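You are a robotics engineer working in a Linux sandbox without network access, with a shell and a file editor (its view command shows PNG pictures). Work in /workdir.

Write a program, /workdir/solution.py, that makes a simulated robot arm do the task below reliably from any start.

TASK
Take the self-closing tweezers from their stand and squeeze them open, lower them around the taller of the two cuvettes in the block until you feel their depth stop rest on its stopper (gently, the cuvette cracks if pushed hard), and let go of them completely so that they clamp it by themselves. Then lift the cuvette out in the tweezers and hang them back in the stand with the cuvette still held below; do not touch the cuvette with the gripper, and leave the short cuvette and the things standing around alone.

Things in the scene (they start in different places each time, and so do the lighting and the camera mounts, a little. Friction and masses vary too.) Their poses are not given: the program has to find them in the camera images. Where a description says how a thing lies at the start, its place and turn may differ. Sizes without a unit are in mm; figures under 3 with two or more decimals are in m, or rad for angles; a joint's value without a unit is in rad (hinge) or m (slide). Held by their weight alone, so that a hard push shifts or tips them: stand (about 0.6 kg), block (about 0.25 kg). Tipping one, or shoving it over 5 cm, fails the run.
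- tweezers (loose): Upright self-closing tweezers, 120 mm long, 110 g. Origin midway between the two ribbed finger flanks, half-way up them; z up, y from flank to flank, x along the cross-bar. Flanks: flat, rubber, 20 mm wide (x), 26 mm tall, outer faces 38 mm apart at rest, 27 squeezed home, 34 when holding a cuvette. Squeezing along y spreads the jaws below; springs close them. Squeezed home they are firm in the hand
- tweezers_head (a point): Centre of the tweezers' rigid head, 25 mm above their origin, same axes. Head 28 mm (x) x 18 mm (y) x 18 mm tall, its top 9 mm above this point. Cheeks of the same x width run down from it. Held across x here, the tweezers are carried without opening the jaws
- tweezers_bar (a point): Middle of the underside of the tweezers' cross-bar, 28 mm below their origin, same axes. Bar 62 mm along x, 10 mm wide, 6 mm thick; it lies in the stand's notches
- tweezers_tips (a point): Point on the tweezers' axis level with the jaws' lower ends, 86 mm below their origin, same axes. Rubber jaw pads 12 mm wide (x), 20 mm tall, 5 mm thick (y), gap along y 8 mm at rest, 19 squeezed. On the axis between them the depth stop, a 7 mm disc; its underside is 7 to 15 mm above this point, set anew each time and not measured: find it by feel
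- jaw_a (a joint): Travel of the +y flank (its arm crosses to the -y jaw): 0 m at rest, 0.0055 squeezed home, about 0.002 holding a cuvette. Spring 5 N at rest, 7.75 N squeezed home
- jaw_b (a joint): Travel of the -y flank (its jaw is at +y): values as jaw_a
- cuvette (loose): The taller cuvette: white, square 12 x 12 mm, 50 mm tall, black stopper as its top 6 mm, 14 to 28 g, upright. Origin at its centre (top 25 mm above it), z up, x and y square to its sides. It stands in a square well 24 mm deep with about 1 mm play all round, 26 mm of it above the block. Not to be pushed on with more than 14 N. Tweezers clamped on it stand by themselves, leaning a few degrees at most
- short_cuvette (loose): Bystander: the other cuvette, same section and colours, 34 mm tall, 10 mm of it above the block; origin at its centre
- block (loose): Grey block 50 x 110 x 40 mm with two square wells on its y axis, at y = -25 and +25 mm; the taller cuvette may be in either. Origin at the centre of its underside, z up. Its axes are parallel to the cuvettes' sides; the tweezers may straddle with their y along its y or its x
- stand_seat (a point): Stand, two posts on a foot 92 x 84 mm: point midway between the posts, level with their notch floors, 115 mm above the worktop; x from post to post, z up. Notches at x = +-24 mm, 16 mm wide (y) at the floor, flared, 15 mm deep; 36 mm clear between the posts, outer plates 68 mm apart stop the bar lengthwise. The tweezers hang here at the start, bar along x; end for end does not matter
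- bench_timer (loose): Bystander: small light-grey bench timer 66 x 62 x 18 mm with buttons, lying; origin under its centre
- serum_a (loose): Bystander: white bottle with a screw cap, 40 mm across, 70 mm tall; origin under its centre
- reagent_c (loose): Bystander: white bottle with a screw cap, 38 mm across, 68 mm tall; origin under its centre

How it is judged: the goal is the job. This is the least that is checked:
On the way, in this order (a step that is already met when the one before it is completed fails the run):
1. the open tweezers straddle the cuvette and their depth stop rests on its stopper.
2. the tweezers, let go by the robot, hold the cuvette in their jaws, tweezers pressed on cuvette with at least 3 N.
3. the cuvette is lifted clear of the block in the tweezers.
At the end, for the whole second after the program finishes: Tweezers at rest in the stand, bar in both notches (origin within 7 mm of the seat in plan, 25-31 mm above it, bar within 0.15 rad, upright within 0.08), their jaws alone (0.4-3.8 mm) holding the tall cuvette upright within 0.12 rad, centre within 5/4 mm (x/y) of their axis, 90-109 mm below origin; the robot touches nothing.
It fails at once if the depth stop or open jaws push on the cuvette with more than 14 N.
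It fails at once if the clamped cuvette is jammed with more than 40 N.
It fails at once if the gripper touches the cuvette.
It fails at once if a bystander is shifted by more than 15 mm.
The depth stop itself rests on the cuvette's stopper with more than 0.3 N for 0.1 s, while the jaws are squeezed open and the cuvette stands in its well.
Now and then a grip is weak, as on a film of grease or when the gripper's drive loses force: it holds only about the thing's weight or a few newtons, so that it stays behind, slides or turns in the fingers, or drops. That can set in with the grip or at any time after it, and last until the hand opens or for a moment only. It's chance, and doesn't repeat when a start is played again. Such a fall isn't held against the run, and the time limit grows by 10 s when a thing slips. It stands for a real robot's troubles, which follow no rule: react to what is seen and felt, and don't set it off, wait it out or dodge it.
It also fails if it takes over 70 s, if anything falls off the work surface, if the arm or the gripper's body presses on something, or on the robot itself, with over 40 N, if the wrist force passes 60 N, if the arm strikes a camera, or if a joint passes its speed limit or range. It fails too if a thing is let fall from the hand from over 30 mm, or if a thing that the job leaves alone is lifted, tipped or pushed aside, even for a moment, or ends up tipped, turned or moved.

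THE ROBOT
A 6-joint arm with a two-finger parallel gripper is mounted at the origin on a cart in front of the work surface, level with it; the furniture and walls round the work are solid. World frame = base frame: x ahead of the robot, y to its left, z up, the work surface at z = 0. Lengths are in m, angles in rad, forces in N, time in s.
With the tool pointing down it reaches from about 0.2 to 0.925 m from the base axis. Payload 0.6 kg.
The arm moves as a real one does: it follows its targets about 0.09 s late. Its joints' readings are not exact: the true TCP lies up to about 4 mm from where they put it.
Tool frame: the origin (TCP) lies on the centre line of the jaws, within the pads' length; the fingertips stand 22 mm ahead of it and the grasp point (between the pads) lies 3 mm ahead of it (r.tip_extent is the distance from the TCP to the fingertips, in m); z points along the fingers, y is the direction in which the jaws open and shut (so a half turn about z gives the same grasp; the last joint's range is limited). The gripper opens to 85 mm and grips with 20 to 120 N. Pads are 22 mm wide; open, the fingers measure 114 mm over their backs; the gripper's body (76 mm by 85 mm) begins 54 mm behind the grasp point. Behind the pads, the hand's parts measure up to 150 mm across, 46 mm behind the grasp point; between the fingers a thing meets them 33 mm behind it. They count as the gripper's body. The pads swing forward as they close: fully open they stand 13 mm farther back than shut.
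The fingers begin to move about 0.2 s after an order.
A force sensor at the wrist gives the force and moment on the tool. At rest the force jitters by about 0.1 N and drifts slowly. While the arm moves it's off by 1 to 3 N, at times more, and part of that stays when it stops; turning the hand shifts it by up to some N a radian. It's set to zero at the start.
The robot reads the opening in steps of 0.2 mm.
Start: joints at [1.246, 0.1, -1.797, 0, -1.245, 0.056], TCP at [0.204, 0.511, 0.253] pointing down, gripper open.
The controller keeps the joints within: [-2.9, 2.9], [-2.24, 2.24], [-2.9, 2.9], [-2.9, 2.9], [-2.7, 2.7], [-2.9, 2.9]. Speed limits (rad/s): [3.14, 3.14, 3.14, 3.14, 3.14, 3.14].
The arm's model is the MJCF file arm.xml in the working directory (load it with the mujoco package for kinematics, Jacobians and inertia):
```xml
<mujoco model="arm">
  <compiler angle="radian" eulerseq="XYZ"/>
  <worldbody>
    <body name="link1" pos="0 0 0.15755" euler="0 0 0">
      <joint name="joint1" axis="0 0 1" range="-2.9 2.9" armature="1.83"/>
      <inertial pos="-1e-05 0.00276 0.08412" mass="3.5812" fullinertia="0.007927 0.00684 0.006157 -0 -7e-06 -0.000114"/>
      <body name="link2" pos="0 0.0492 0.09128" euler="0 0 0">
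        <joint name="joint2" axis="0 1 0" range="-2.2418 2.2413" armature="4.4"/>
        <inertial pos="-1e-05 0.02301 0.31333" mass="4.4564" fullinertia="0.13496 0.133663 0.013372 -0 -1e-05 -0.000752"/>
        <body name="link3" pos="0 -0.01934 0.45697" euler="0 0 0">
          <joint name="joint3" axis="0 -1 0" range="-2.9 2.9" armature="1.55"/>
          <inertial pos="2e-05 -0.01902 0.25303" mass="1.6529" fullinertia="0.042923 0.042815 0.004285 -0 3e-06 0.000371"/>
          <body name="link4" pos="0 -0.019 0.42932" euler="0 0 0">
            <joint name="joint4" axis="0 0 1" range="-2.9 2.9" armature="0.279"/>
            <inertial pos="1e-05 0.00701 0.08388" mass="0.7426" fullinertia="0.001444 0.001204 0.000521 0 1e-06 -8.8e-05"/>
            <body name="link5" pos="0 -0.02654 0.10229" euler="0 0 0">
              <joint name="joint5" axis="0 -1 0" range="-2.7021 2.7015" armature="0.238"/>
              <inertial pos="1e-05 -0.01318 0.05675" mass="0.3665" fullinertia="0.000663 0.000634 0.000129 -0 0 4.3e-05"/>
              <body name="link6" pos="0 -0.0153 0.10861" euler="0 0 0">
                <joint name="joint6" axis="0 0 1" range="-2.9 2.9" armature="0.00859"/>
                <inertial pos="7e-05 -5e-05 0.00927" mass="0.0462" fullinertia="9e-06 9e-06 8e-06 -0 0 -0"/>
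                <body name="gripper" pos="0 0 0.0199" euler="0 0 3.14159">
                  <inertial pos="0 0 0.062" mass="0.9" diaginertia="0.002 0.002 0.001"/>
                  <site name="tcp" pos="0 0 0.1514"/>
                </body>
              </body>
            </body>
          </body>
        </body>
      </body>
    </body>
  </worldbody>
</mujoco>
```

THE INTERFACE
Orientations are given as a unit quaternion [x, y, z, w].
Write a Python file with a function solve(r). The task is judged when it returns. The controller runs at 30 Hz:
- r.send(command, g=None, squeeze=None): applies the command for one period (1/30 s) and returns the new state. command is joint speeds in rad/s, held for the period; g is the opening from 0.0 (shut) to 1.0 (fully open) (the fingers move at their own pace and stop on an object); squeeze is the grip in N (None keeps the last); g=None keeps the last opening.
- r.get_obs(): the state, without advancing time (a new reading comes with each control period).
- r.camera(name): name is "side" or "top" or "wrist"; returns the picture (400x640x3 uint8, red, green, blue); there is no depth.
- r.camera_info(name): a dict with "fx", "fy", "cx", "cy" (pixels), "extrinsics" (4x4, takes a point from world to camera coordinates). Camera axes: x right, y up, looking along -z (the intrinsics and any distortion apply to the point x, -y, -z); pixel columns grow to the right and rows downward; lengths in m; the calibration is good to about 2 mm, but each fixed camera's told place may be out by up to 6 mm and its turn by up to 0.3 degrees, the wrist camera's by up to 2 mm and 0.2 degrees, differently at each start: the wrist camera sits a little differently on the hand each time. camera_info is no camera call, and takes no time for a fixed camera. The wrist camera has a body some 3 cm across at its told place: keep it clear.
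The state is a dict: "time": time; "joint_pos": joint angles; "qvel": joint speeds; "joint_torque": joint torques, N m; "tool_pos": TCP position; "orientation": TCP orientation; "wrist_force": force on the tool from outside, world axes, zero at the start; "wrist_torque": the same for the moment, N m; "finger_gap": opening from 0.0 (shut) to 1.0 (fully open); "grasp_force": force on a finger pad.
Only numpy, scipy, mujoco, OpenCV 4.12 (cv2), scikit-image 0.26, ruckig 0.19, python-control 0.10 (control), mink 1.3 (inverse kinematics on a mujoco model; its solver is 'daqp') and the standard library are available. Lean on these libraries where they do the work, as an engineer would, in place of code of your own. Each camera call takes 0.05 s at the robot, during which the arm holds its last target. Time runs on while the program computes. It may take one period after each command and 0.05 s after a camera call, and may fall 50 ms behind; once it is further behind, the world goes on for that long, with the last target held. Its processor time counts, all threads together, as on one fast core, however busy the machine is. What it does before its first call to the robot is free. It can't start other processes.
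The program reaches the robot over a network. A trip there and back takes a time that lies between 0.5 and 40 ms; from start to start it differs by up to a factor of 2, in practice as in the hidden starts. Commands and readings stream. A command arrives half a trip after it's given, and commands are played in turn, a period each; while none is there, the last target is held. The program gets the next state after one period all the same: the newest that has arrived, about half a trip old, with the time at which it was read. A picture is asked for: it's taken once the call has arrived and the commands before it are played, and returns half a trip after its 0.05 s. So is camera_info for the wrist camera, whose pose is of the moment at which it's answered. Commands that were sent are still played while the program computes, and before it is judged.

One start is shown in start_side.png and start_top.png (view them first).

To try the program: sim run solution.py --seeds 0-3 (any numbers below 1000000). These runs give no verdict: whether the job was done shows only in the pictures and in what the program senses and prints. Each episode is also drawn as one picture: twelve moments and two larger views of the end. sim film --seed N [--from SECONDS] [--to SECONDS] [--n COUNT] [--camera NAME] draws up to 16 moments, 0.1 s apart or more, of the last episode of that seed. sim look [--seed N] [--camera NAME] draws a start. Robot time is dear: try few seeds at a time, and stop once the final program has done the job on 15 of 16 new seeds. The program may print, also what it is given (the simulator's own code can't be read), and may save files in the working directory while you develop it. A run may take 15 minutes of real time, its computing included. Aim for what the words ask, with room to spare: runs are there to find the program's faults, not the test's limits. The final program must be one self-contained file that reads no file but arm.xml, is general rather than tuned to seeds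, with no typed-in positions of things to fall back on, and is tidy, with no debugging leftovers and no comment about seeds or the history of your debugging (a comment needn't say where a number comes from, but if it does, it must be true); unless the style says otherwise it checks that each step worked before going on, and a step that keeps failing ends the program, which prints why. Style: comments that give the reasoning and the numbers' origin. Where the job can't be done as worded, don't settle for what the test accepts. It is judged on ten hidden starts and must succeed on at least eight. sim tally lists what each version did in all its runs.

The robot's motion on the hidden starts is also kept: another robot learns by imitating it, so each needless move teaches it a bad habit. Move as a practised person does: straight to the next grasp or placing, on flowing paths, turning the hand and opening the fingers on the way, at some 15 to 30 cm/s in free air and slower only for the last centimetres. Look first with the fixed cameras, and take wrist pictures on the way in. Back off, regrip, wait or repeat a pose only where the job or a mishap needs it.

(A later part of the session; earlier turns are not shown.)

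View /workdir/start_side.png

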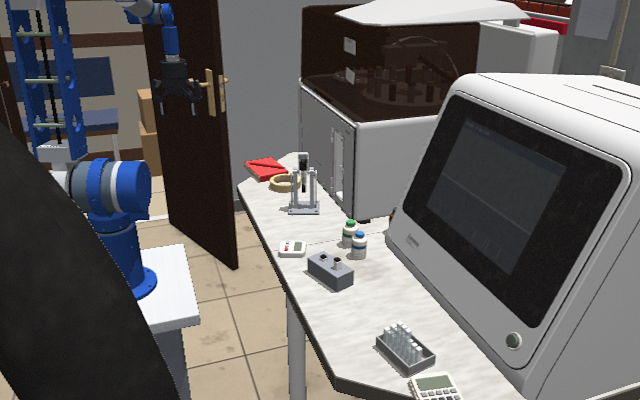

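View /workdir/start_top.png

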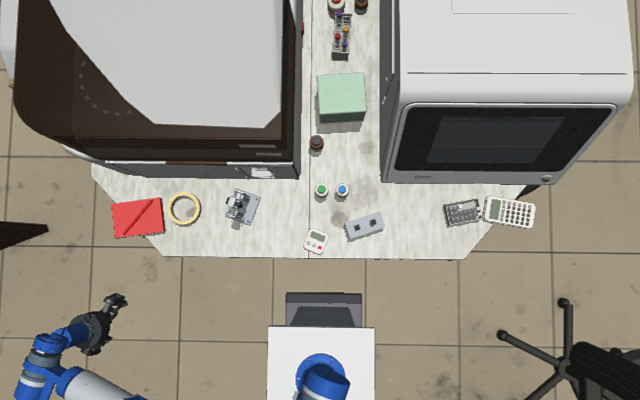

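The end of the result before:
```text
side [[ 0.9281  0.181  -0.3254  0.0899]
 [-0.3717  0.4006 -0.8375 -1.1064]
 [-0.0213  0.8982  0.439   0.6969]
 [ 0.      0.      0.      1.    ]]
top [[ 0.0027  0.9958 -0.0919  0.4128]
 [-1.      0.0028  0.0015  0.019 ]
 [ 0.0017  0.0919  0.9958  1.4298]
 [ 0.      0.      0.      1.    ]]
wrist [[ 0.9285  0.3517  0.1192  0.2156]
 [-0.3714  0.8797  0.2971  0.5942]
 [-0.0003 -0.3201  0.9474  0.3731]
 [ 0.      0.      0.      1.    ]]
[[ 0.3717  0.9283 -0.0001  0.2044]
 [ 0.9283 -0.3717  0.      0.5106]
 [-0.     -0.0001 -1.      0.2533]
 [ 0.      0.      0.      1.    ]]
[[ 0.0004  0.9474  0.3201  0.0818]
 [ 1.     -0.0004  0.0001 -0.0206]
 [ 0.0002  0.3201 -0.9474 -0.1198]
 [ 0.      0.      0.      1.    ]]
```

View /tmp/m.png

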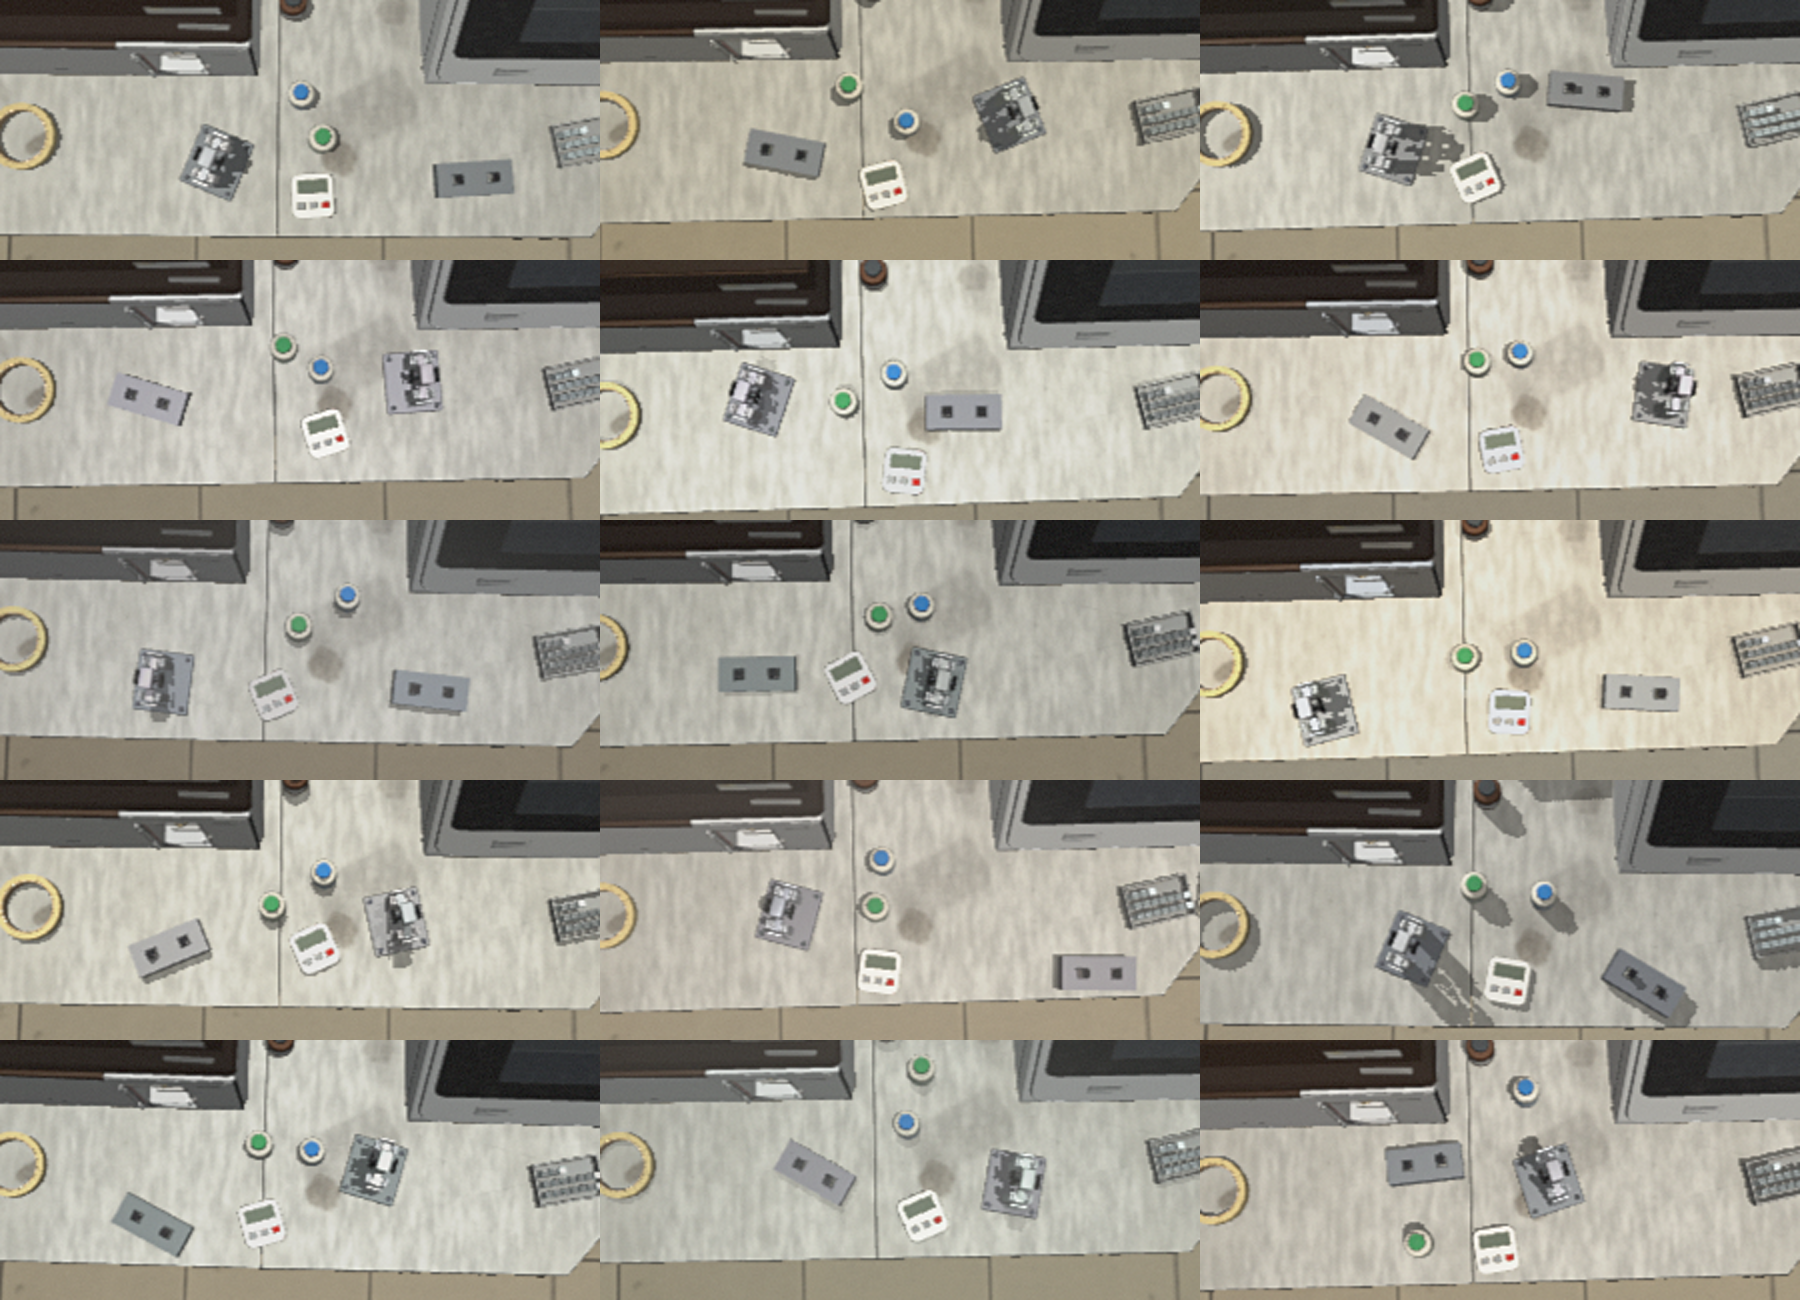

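```bash
cd /workdir; python -c "
import cv2,numpy as np,pickle
d=pickle.load(open('data/s0.pkl','rb'))
def pr(i,P):
    E=i['extrinsics'];c=np.asarray(P)@E[:3,:3].T+E[:3,3]
    return np.stack([i['cx']+i['fx']*c[...,0]/-c[...,2],i['cy']-i['fy']*c[...,1]/-c[...,2]],-1)
out=[]
for n in ['top','side']:
    im=cv2.resize(d[n][:,:,::-1],None,fx=2.5,fy=2.5,interpolation=cv2.INTER_CUBIC).copy()
    i=d[n+'_i']
    def L(a,b,c):
        p=(pr(i,np.array([a,b]))+.5)*2.5; cv2.line(im,tuple(p[0].astype(int)),tuple(p[1].astype(int)),c,1)
    for x in [.4,.5,.6,.65,.7]: L([x,-.5,0],[x,.5,0],(0,0,255))
    for y in np.arange(-.4,.41,.1): L([.4,y,0],[.7,y,0],(0,0,255))
    for z in [.1,.2,.3,.4,.5]: L([.66,.08,z],[.66,.5,z],(0,255,0))
    L([.66,.08,0],[.66,.08,.5],(0,255,0))
    out.append(im)
cv2.imwrite('/tmp/m.png',np.vstack(out))"
```

View /tmp/m.png

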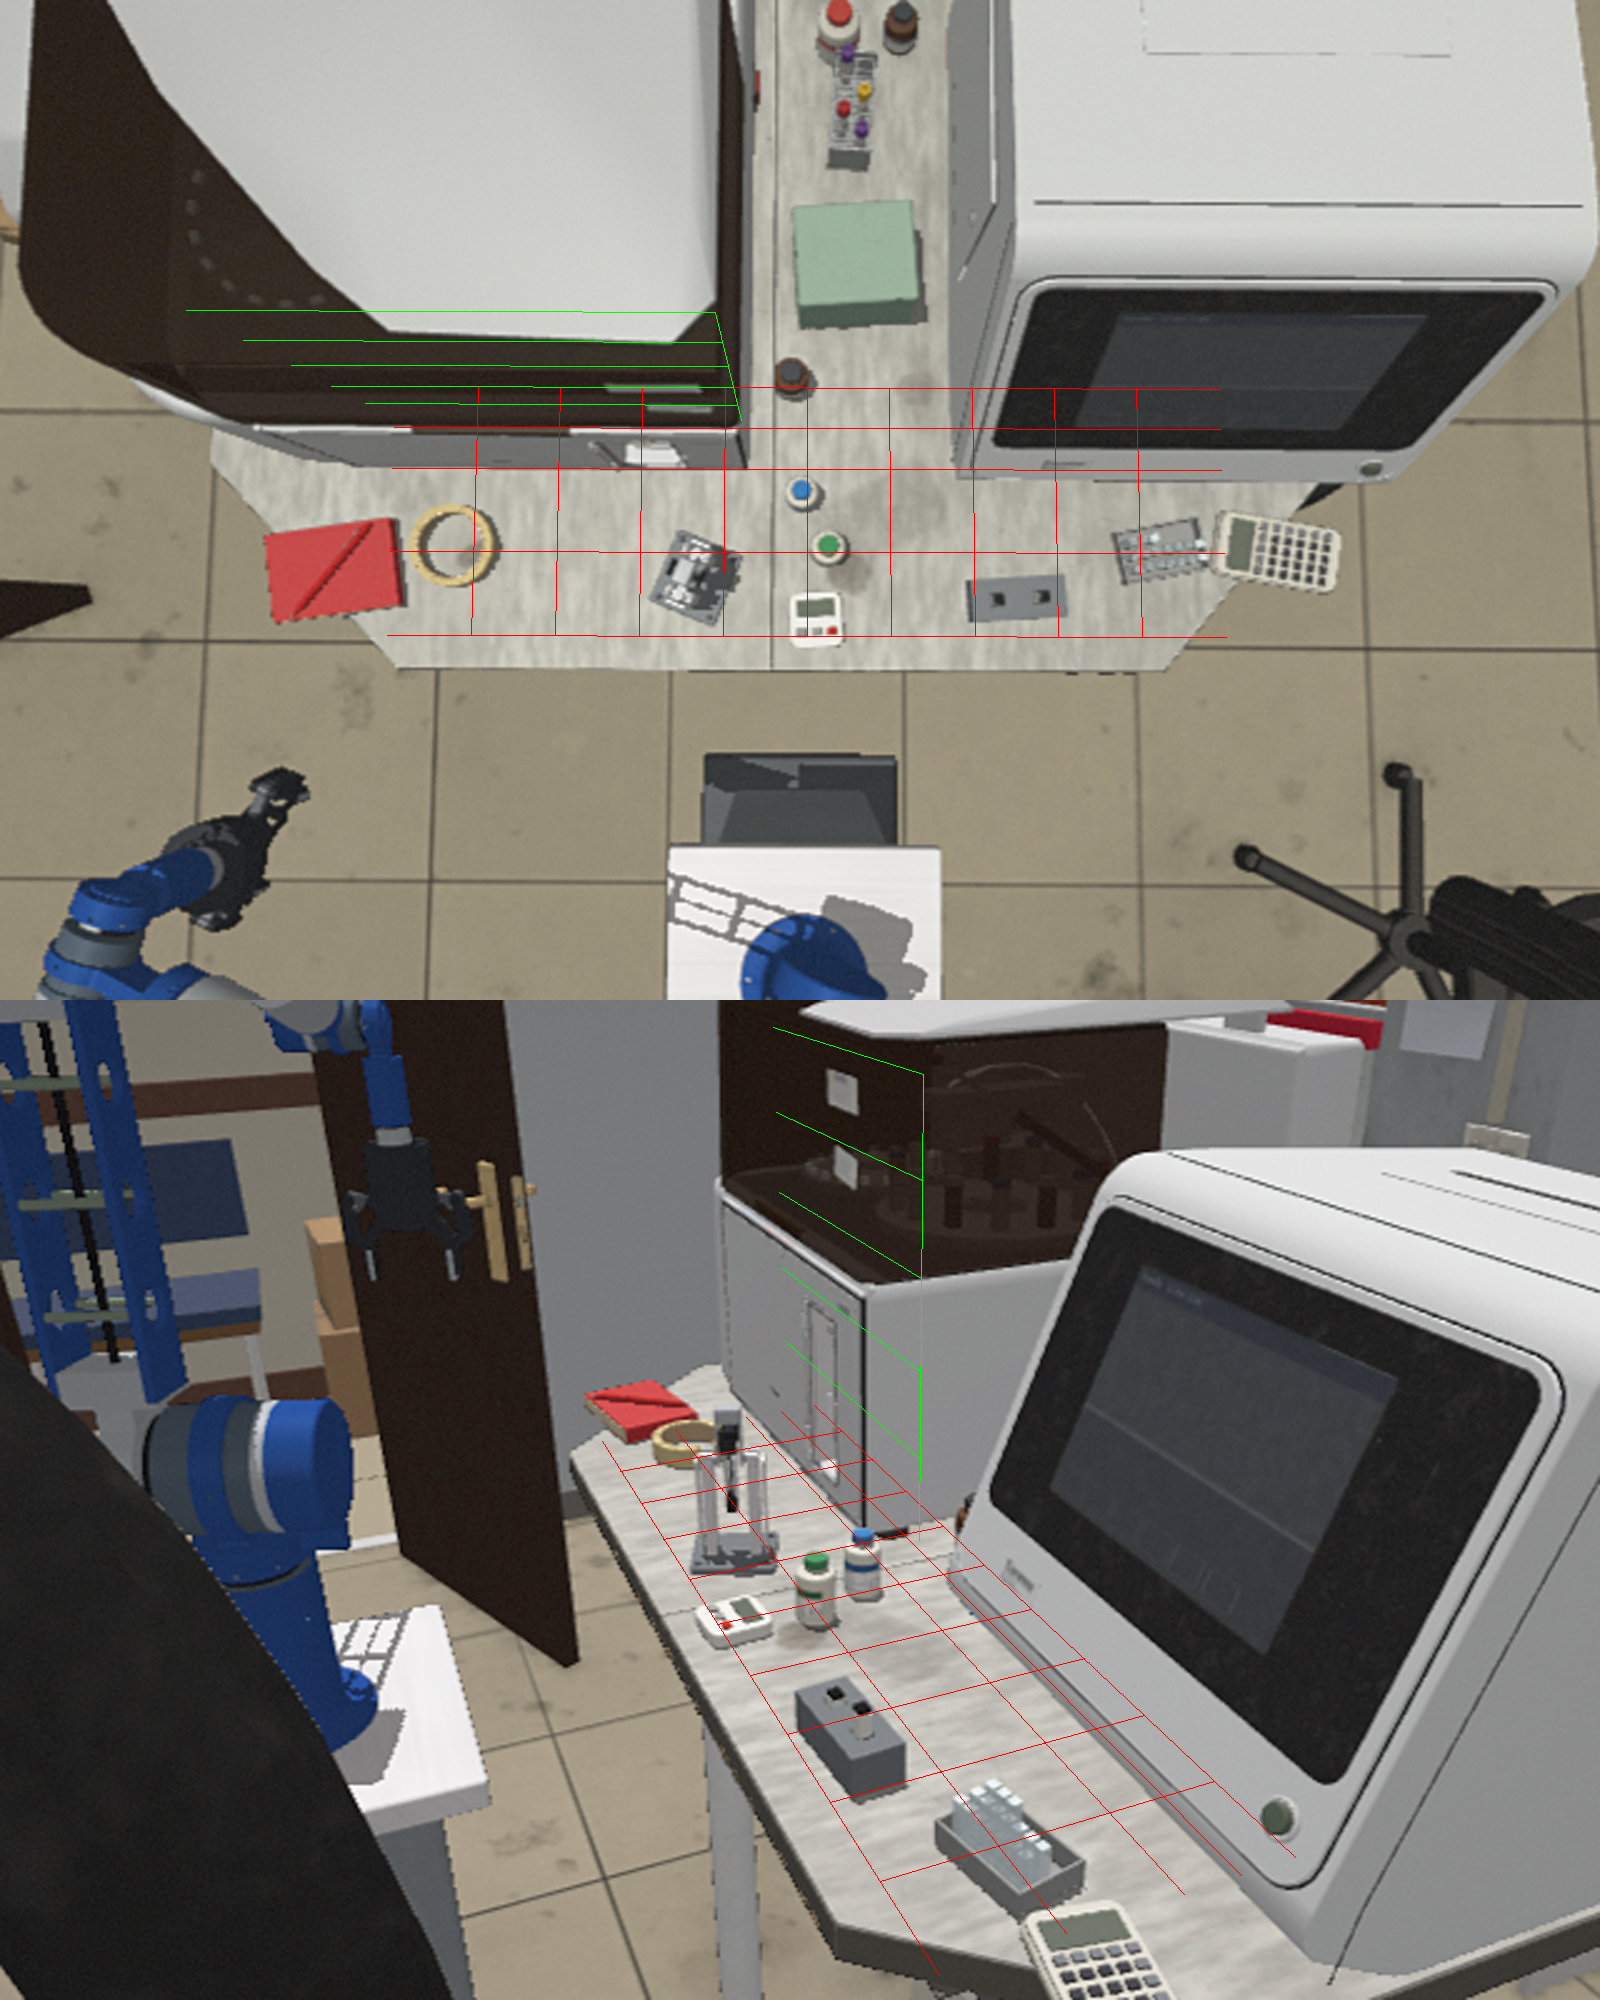

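```bash
cd /workdir; rm cap0.py; cat > explore.py <<'E'
import numpy as np, mujoco, pickle, time
from scipy.spatial.transform import Rotation as Rot
m=mujoco.MjModel.from_xml_path('arm.xml'); d=mujoco.MjData(m)
DT=1/30
def rot(yaw,tilt): return (Rot.from_euler('z',yaw)*Rot.from_euler('y',-tilt)*Rot.from_euler('x',np.pi)).as_matrix()
def ik(q,p):
    R=rot(p[3],p[4]);q=q.copy();jp=np.zeros((3,6));jr=jp.copy()
    for _ in range(4):
        d.qpos[:]=q;mujoco.mj_kinematics(m,d);mujoco.mj_comPos(m,d);mujoco.mj_jacSite(m,d,jp,jr,0)
        e=np.r_[p[:3]-d.site_xpos[0],Rot.from_matrix(R@d.site_xmat[0].reshape(3,3).T).as_rotvec()]
        q+=np.linalg.solve(np.vstack([jp,jr]),e)
    return q
def solve(r):
    log=[];pics=[]
    o=r.get_obs();S={'q':np.array(o['joint_pos'])}
    R=Rot.from_quat(o['orientation']).as_matrix()
    S['p']=np.r_[o['tool_pos'],np.arctan2(R[1,0],R[0,0]),0]
    def go(p,T,g=None,sq=None,w=8):
        p=np.array(p,float);p0=S['p'];n=int(T*30)
        for i in range(1,n+1+w):
            s=min(i/n,1);s=s**3*(10-15*s+6*s*s)
            pp=p0+(p-p0)*s;q=ik(S['q'],pp);o=r.send((q-S['q'])/DT,g,sq);S['q']=q;log.append((pp,q,o))
        S['p']=p
    def snap():
        o=r.get_obs();im=r.camera('wrist');i=r.camera_info('wrist');pics.append((im,i,o))
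    snap()
    go([.43,.2,.27,-.35,.35],1.8);snap()
    go([.47,.135,.23,-.35,.35],.8);snap()
    go([.47,.135,.21,-.35,0],.8);snap()
    go([.47,.135,.21,-1.92,0],1.2);snap()
    go([.47,.07,.20,-1.92,.0],.7);snap()
    go([.49,.09,.22,-1.57,-.5],.9);snap()
    go([.445,-.25,.25,0,.35],2);snap()
    go([.445,-.27,.17,0,.35],.8);snap()
    go([.445,-.27,.15,0,0],.8,g=0.3);snap()
    pickle.dump((log,pics),open('data/ex0.pkl','wb'))
E
sim run explore.py --seeds 0; python -c "
import cv2,numpy as np,pickle
from scipy.spatial.transform import Rotation as R
np.set_printoptions(precision=4,suppress=True,linewidth=150)
log,pics=pickle.load(open('data/ex0.pkl','rb'))
for im,i,o in pics:
    T=np.eye(4);T[:3,:3]=R.from_quat(o['orientation']).as_matrix();T[:3,3]=o['tool_pos']
    C=np.linalg.inv(T)@np.linalg.inv(i['extrinsics']);print(o['time'],o['tool_pos'],C[:3,3],R.from_matrix(C[:3,:3]).as_rotvec(),o['wrist_force'])
im=[p[0][:,:,::-1] for p in pics[1:]]
cv2.imwrite('/tmp/m.png',np.vstack([np.hstack(im[i:i+3]) for i in range(0,9,3)]))"
```

View /tmp/m.png

```text
seed 0: ran (14.02 s)
  peaks (forces smoothed over 0.04 s; joint_speed as a share of its limit): {'wrist_N': 0.75, 'joint_speed': 0.72}
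seed 0 drawn, picture: /workdir/pics/film_2_0.png
1 run
0.0 [0.2044 0.5106 0.2533] [ 0.0818 -0.0206 -0.1197] [2.0455 2.0448 0.3364] [0. 0. 0.]
2.1167 [0.4299 0.1999 0.27  ] [ 0.0818 -0.0207 -0.1198] [2.0455 2.0448 0.3362] [ 1.6628 -2.193   0.458 ]
3.2417 [0.4701 0.1348 0.2299] [ 0.0818 -0.0207 -0.1198] [2.0458 2.0447 0.3365] [ 1.8954 -2.3039  0.5126]
4.3583 [0.4697 0.1351 0.2097] [ 0.0818 -0.0206 -0.1198] [2.0456 2.0448 0.3364] [ 1.8933 -2.2547 -0.2901]
5.875 [0.4699 0.1351 0.2101] [ 0.0818 -0.0207 -0.1198] [2.0455 2.045  0.3364] [-0.7444 -4.3729 -0.0012]
6.9 [0.4701 0.0697 0.2   ] [ 0.0817 -0.0206 -0.1198] [2.0459 2.0445 0.3363] [-1.0741 -3.9402  0.1874]
8.1167 [0.4897 0.0902 0.22  ] [ 0.0817 -0.0207 -0.1199] [2.0457 2.0446 0.3365] [-0.0692 -3.8179 -0.9983]
10.4333 [ 0.4449 -0.2503  0.2501] [ 0.0818 -0.0207 -0.1198] [2.0457 2.0449 0.3363] [ 1.8629 -1.6585  0.7265]
11.55 [ 0.4449 -0.2699  0.1697] [ 0.0819 -0.0206 -0.1199] [2.0456 2.0449 0.336 ] [ 1.4655 -1.4844  0.6356]
12.675 [ 0.4448 -0.2701  0.1499] [ 0.0818 -0.0206 -0.1198] [2.0455 2.0448 0.3364] [ 1.8726 -1.5806 -0.0837]
```

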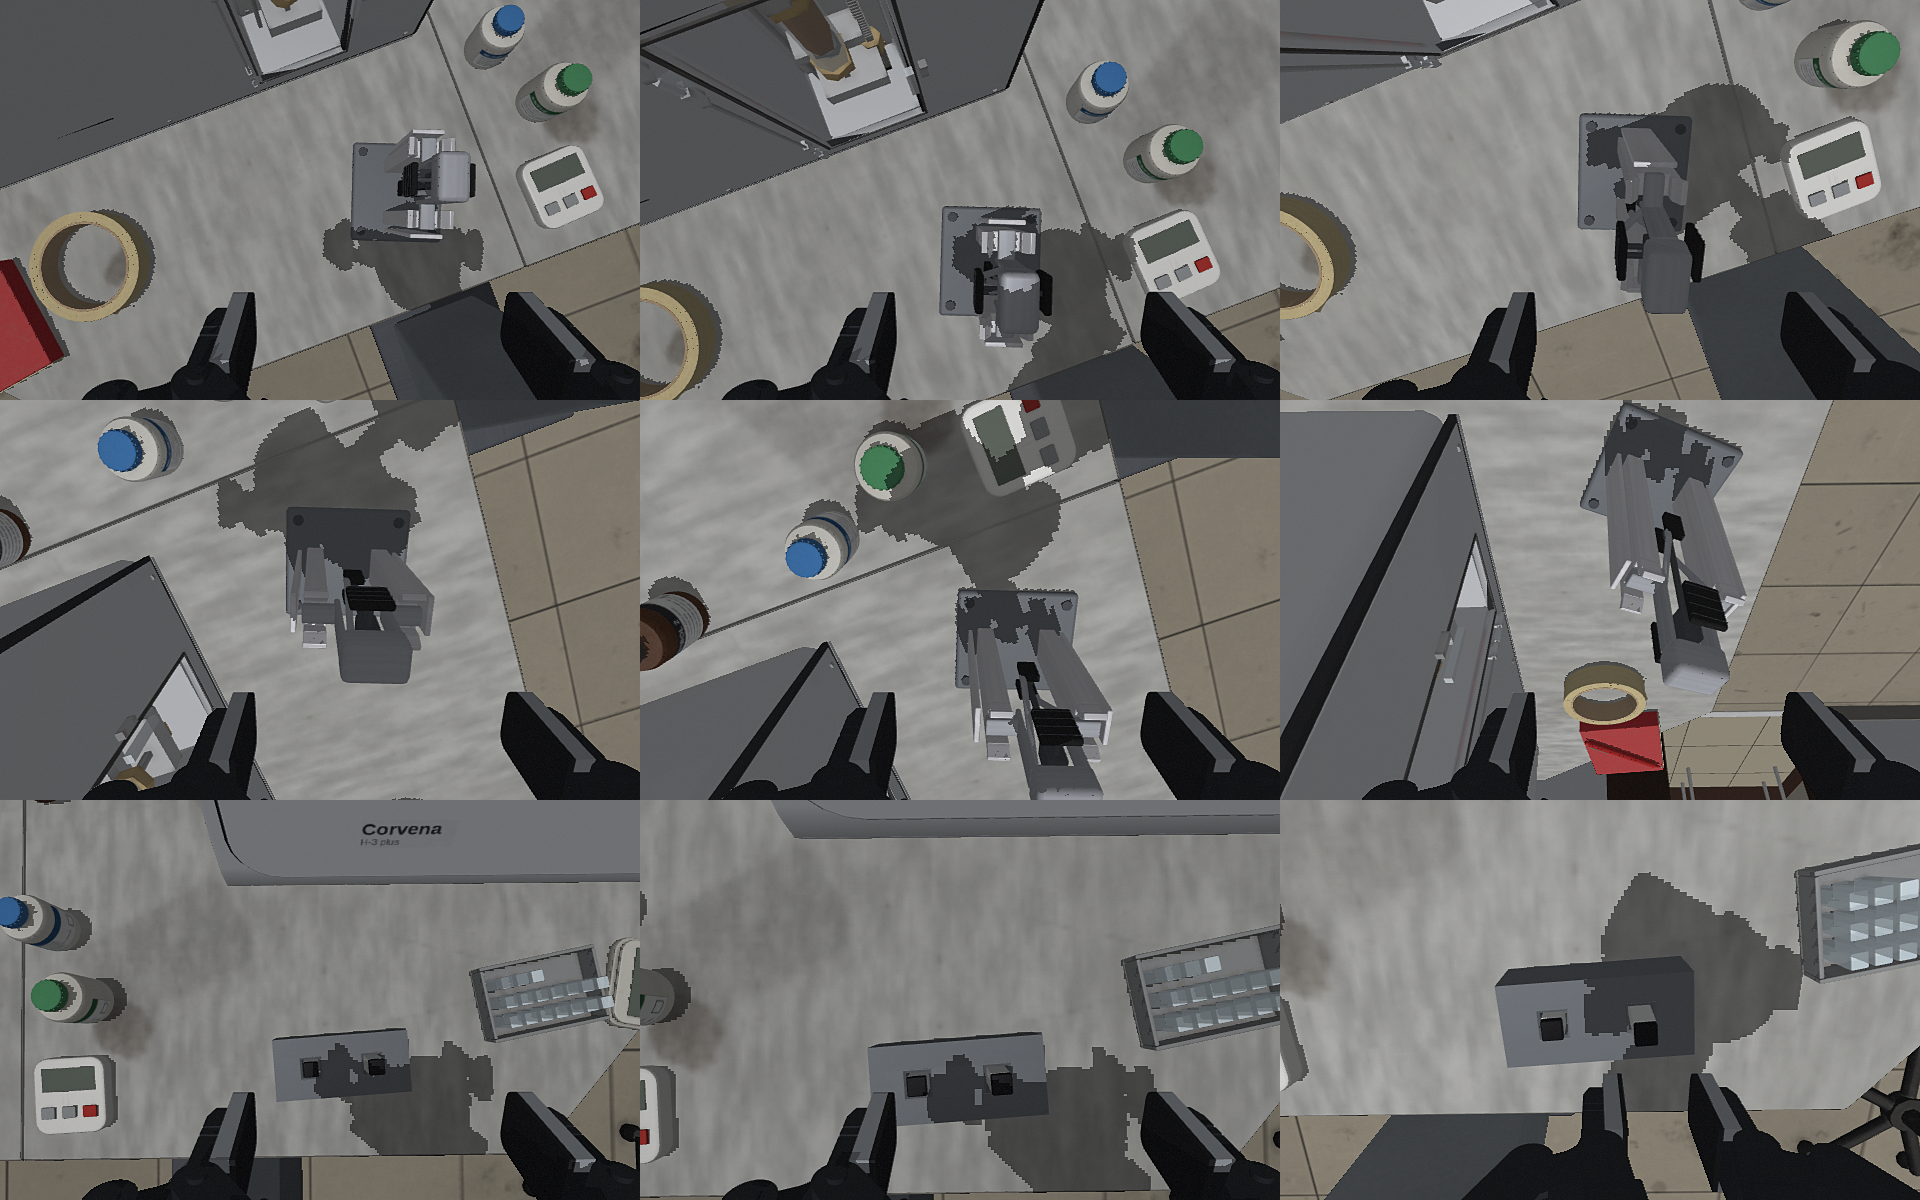

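```bash
cd /workdir; python -c "
import cv2,numpy as np,pickle
log,pics=pickle.load(open('data/ex0.pkl','rb'))
def c(k,x,y,w=200,h=250): return cv2.resize(np.clip(255*(pics[k][0][y:y+h,x:x+w,::-1]/255.)**.7,0,255).astype('u1'),None,fx=3,fy=3,interpolation=cv2.INTER_CUBIC)
cv2.imwrite('/tmp/m.png',np.vstack([np.hstack([c(2,260,130),c(3,270,90),c(4,260,70)]),np.hstack([c(5,290,150),c(6,290,50),c(9,210,100)])]))"
```

View /tmp/m.png

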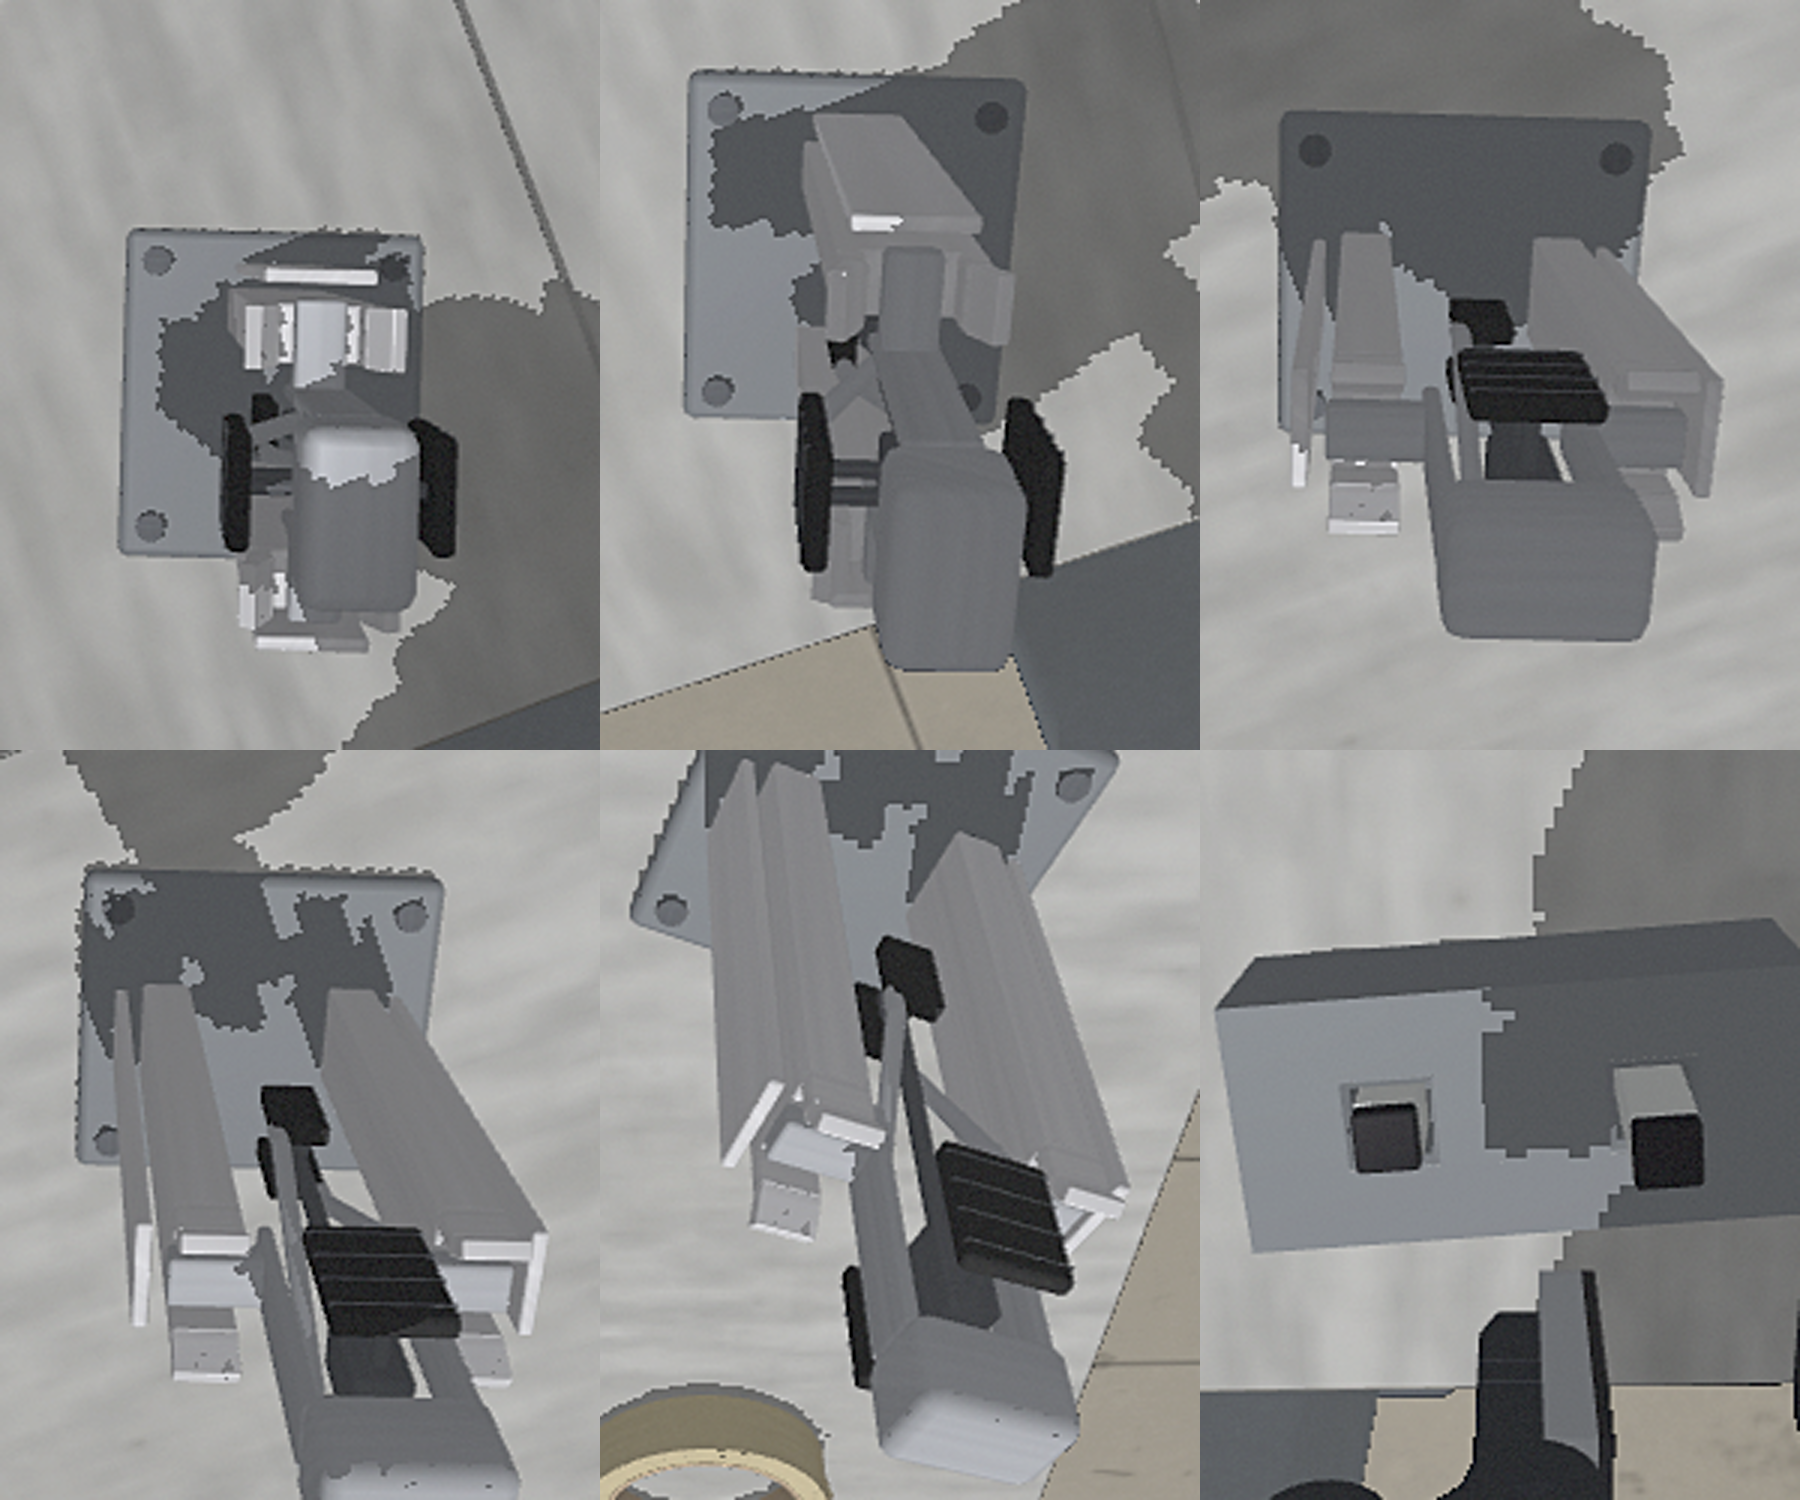

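```bash
cd /workdir; cat > cap.py <<'E'
import pickle, time, os
def solve(r):
    d={}
    for n in ['side','top','wrist']:
        d[n]=r.camera(n); d[n+'_i']=r.camera_info(n)
    d['obs']=r.get_obs()
    f='data/c_%.4f.pkl'%d['top_i']['fx']
    pickle.dump(d,open(f,'wb')); print(f)
E
sim run cap.py --seeds 1-19 > /tmp/o.txt; python - <<'E'
import re,os
t=open('/tmp/o.txt').read()
for s,f in re.findall(r'seed (\d+): ran.*?(data/c_\S+)',t,re.S): os.rename(f,f'data/s{s}.pkl')
E
ls data; python -c "
import cv2,numpy as np,pickle
out=[]
for s in range(20):
    d=pickle.load(open(f'data/s{s}.pkl','rb'));i=d['top_i'];E=i['extrinsics']
    X,Y=np.meshgrid(np.arange(.65,.34,-.002),np.arange(.4,-.4,-.002),indexing='ij')
    c=np.stack([X,Y,0*X],-1)@E[:3,:3].T+E[:3,3]
    im=cv2.remap(d['top'][:,:,::-1],(i['cx']+i['fx']*c[...,0]/-c[...,2]).astype('f4'),(i['cy']-i['fy']*c[...,1]/-c[...,2]).astype('f4'),cv2.INTER_CUBIC)
    im[25,::4]=(0,0,255);im[75,::4]=(0,0,255);im[125,::4]=(0,0,255)
    out.append(im)
cv2.imwrite('/tmp/m.png',np.vstack([np.hstack(out[i:i+4]) for i in range(0,20,4)]))"
```

View /tmp/m.png

```text
ex0.pkl
s0.pkl
s1.pkl
Traceback (most recent call last):
  File "<stdin>", line 3, in <module>
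FileNotFoundError: [Errno 2] No such file or directory: 'data/c_477.7213.pkl' -> 'data/s2.pkl'
Traceback (most recent call last):
  File "<string>", line 5, in <module>
    d=pickle.load(open(f'data/s{s}.pkl','rb'));i=d['top_i'];E=i['extrinsics']
                  ~~~~^^^^^^^^^^^^^^^^^^^^^^^
FileNotFoundError: [Errno 2] No such file or directory: 'data/s2.pkl'
```

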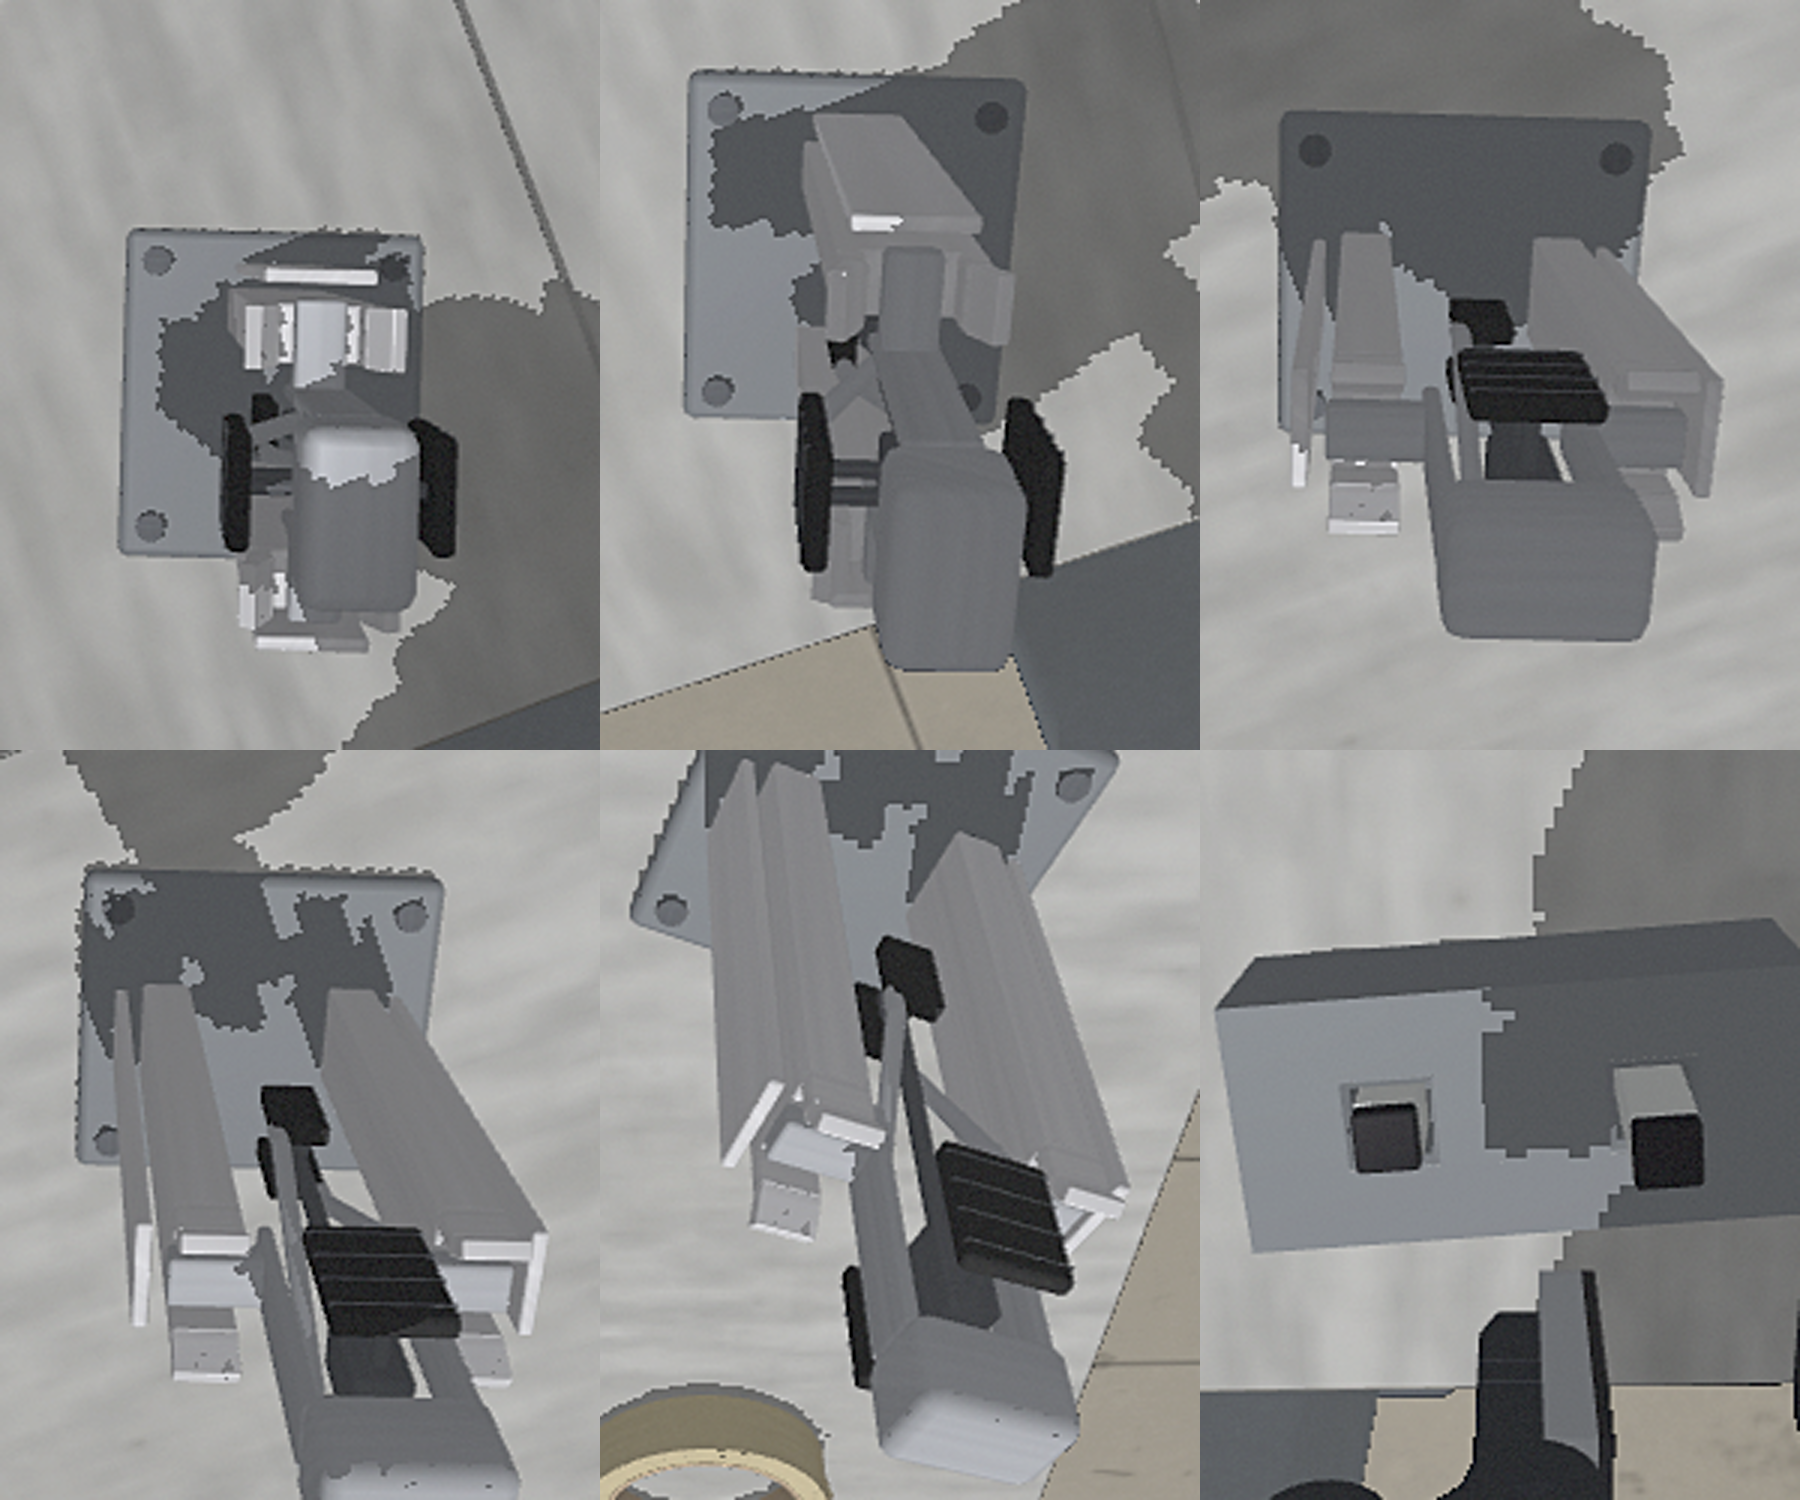

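```bash
cd /workdir; mv data/s1.pkl data/s19.pkl; sed -i "s/f='data.*/f='data\/c_%.7f.pkl'%d['top_i']['extrinsics'][0,3]/" cap.py
sim run cap.py --seeds 1-15 > /tmp/o.txt; python - <<'E'
import re,os
t=open('/tmp/o.txt').read()
for s,f in re.findall(r'seed (\d+): ran.*?(data/c_\S+)',t,re.S): os.rename(f,f'data/s{s}.pkl')
E
ls data; python -c "
import cv2,numpy as np,pickle
out=[]
for s in range(16):
    d=pickle.load(open(f'data/s{s}.pkl','rb'));i=d['top_i'];E=i['extrinsics']
    X,Y=np.meshgrid(np.arange(.65,.34,-.002),np.arange(.4,-.4,-.002),indexing='ij')
    c=np.stack([X,Y,0*X],-1)@E[:3,:3].T+E[:3,3]
    im=cv2.remap(d['top'][:,:,::-1],(i['cx']+i['fx']*c[...,0]/-c[...,2]).astype('f4'),(i['cy']-i['fy']*c[...,1]/-c[...,2]).astype('f4'),cv2.INTER_CUBIC)
    im[25,::4]=(0,0,255);im[75,::4]=(0,0,255);im[125,::4]=(0,0,255)
    out.append(im)
cv2.imwrite('/tmp/m.png',np.vstack([np.hstack(out[i:i+4]) for i in range(0,16,4)]))"
```

View /tmp/m.png

```text
ex0.pkl
s0.pkl
s1.pkl
s10.pkl
s11.pkl
s12.pkl
s13.pkl
s14.pkl
s15.pkl
s19.pkl
s2.pkl
s3.pkl
s4.pkl
s5.pkl
s6.pkl
s7.pkl
s8.pkl
s9.pkl
```

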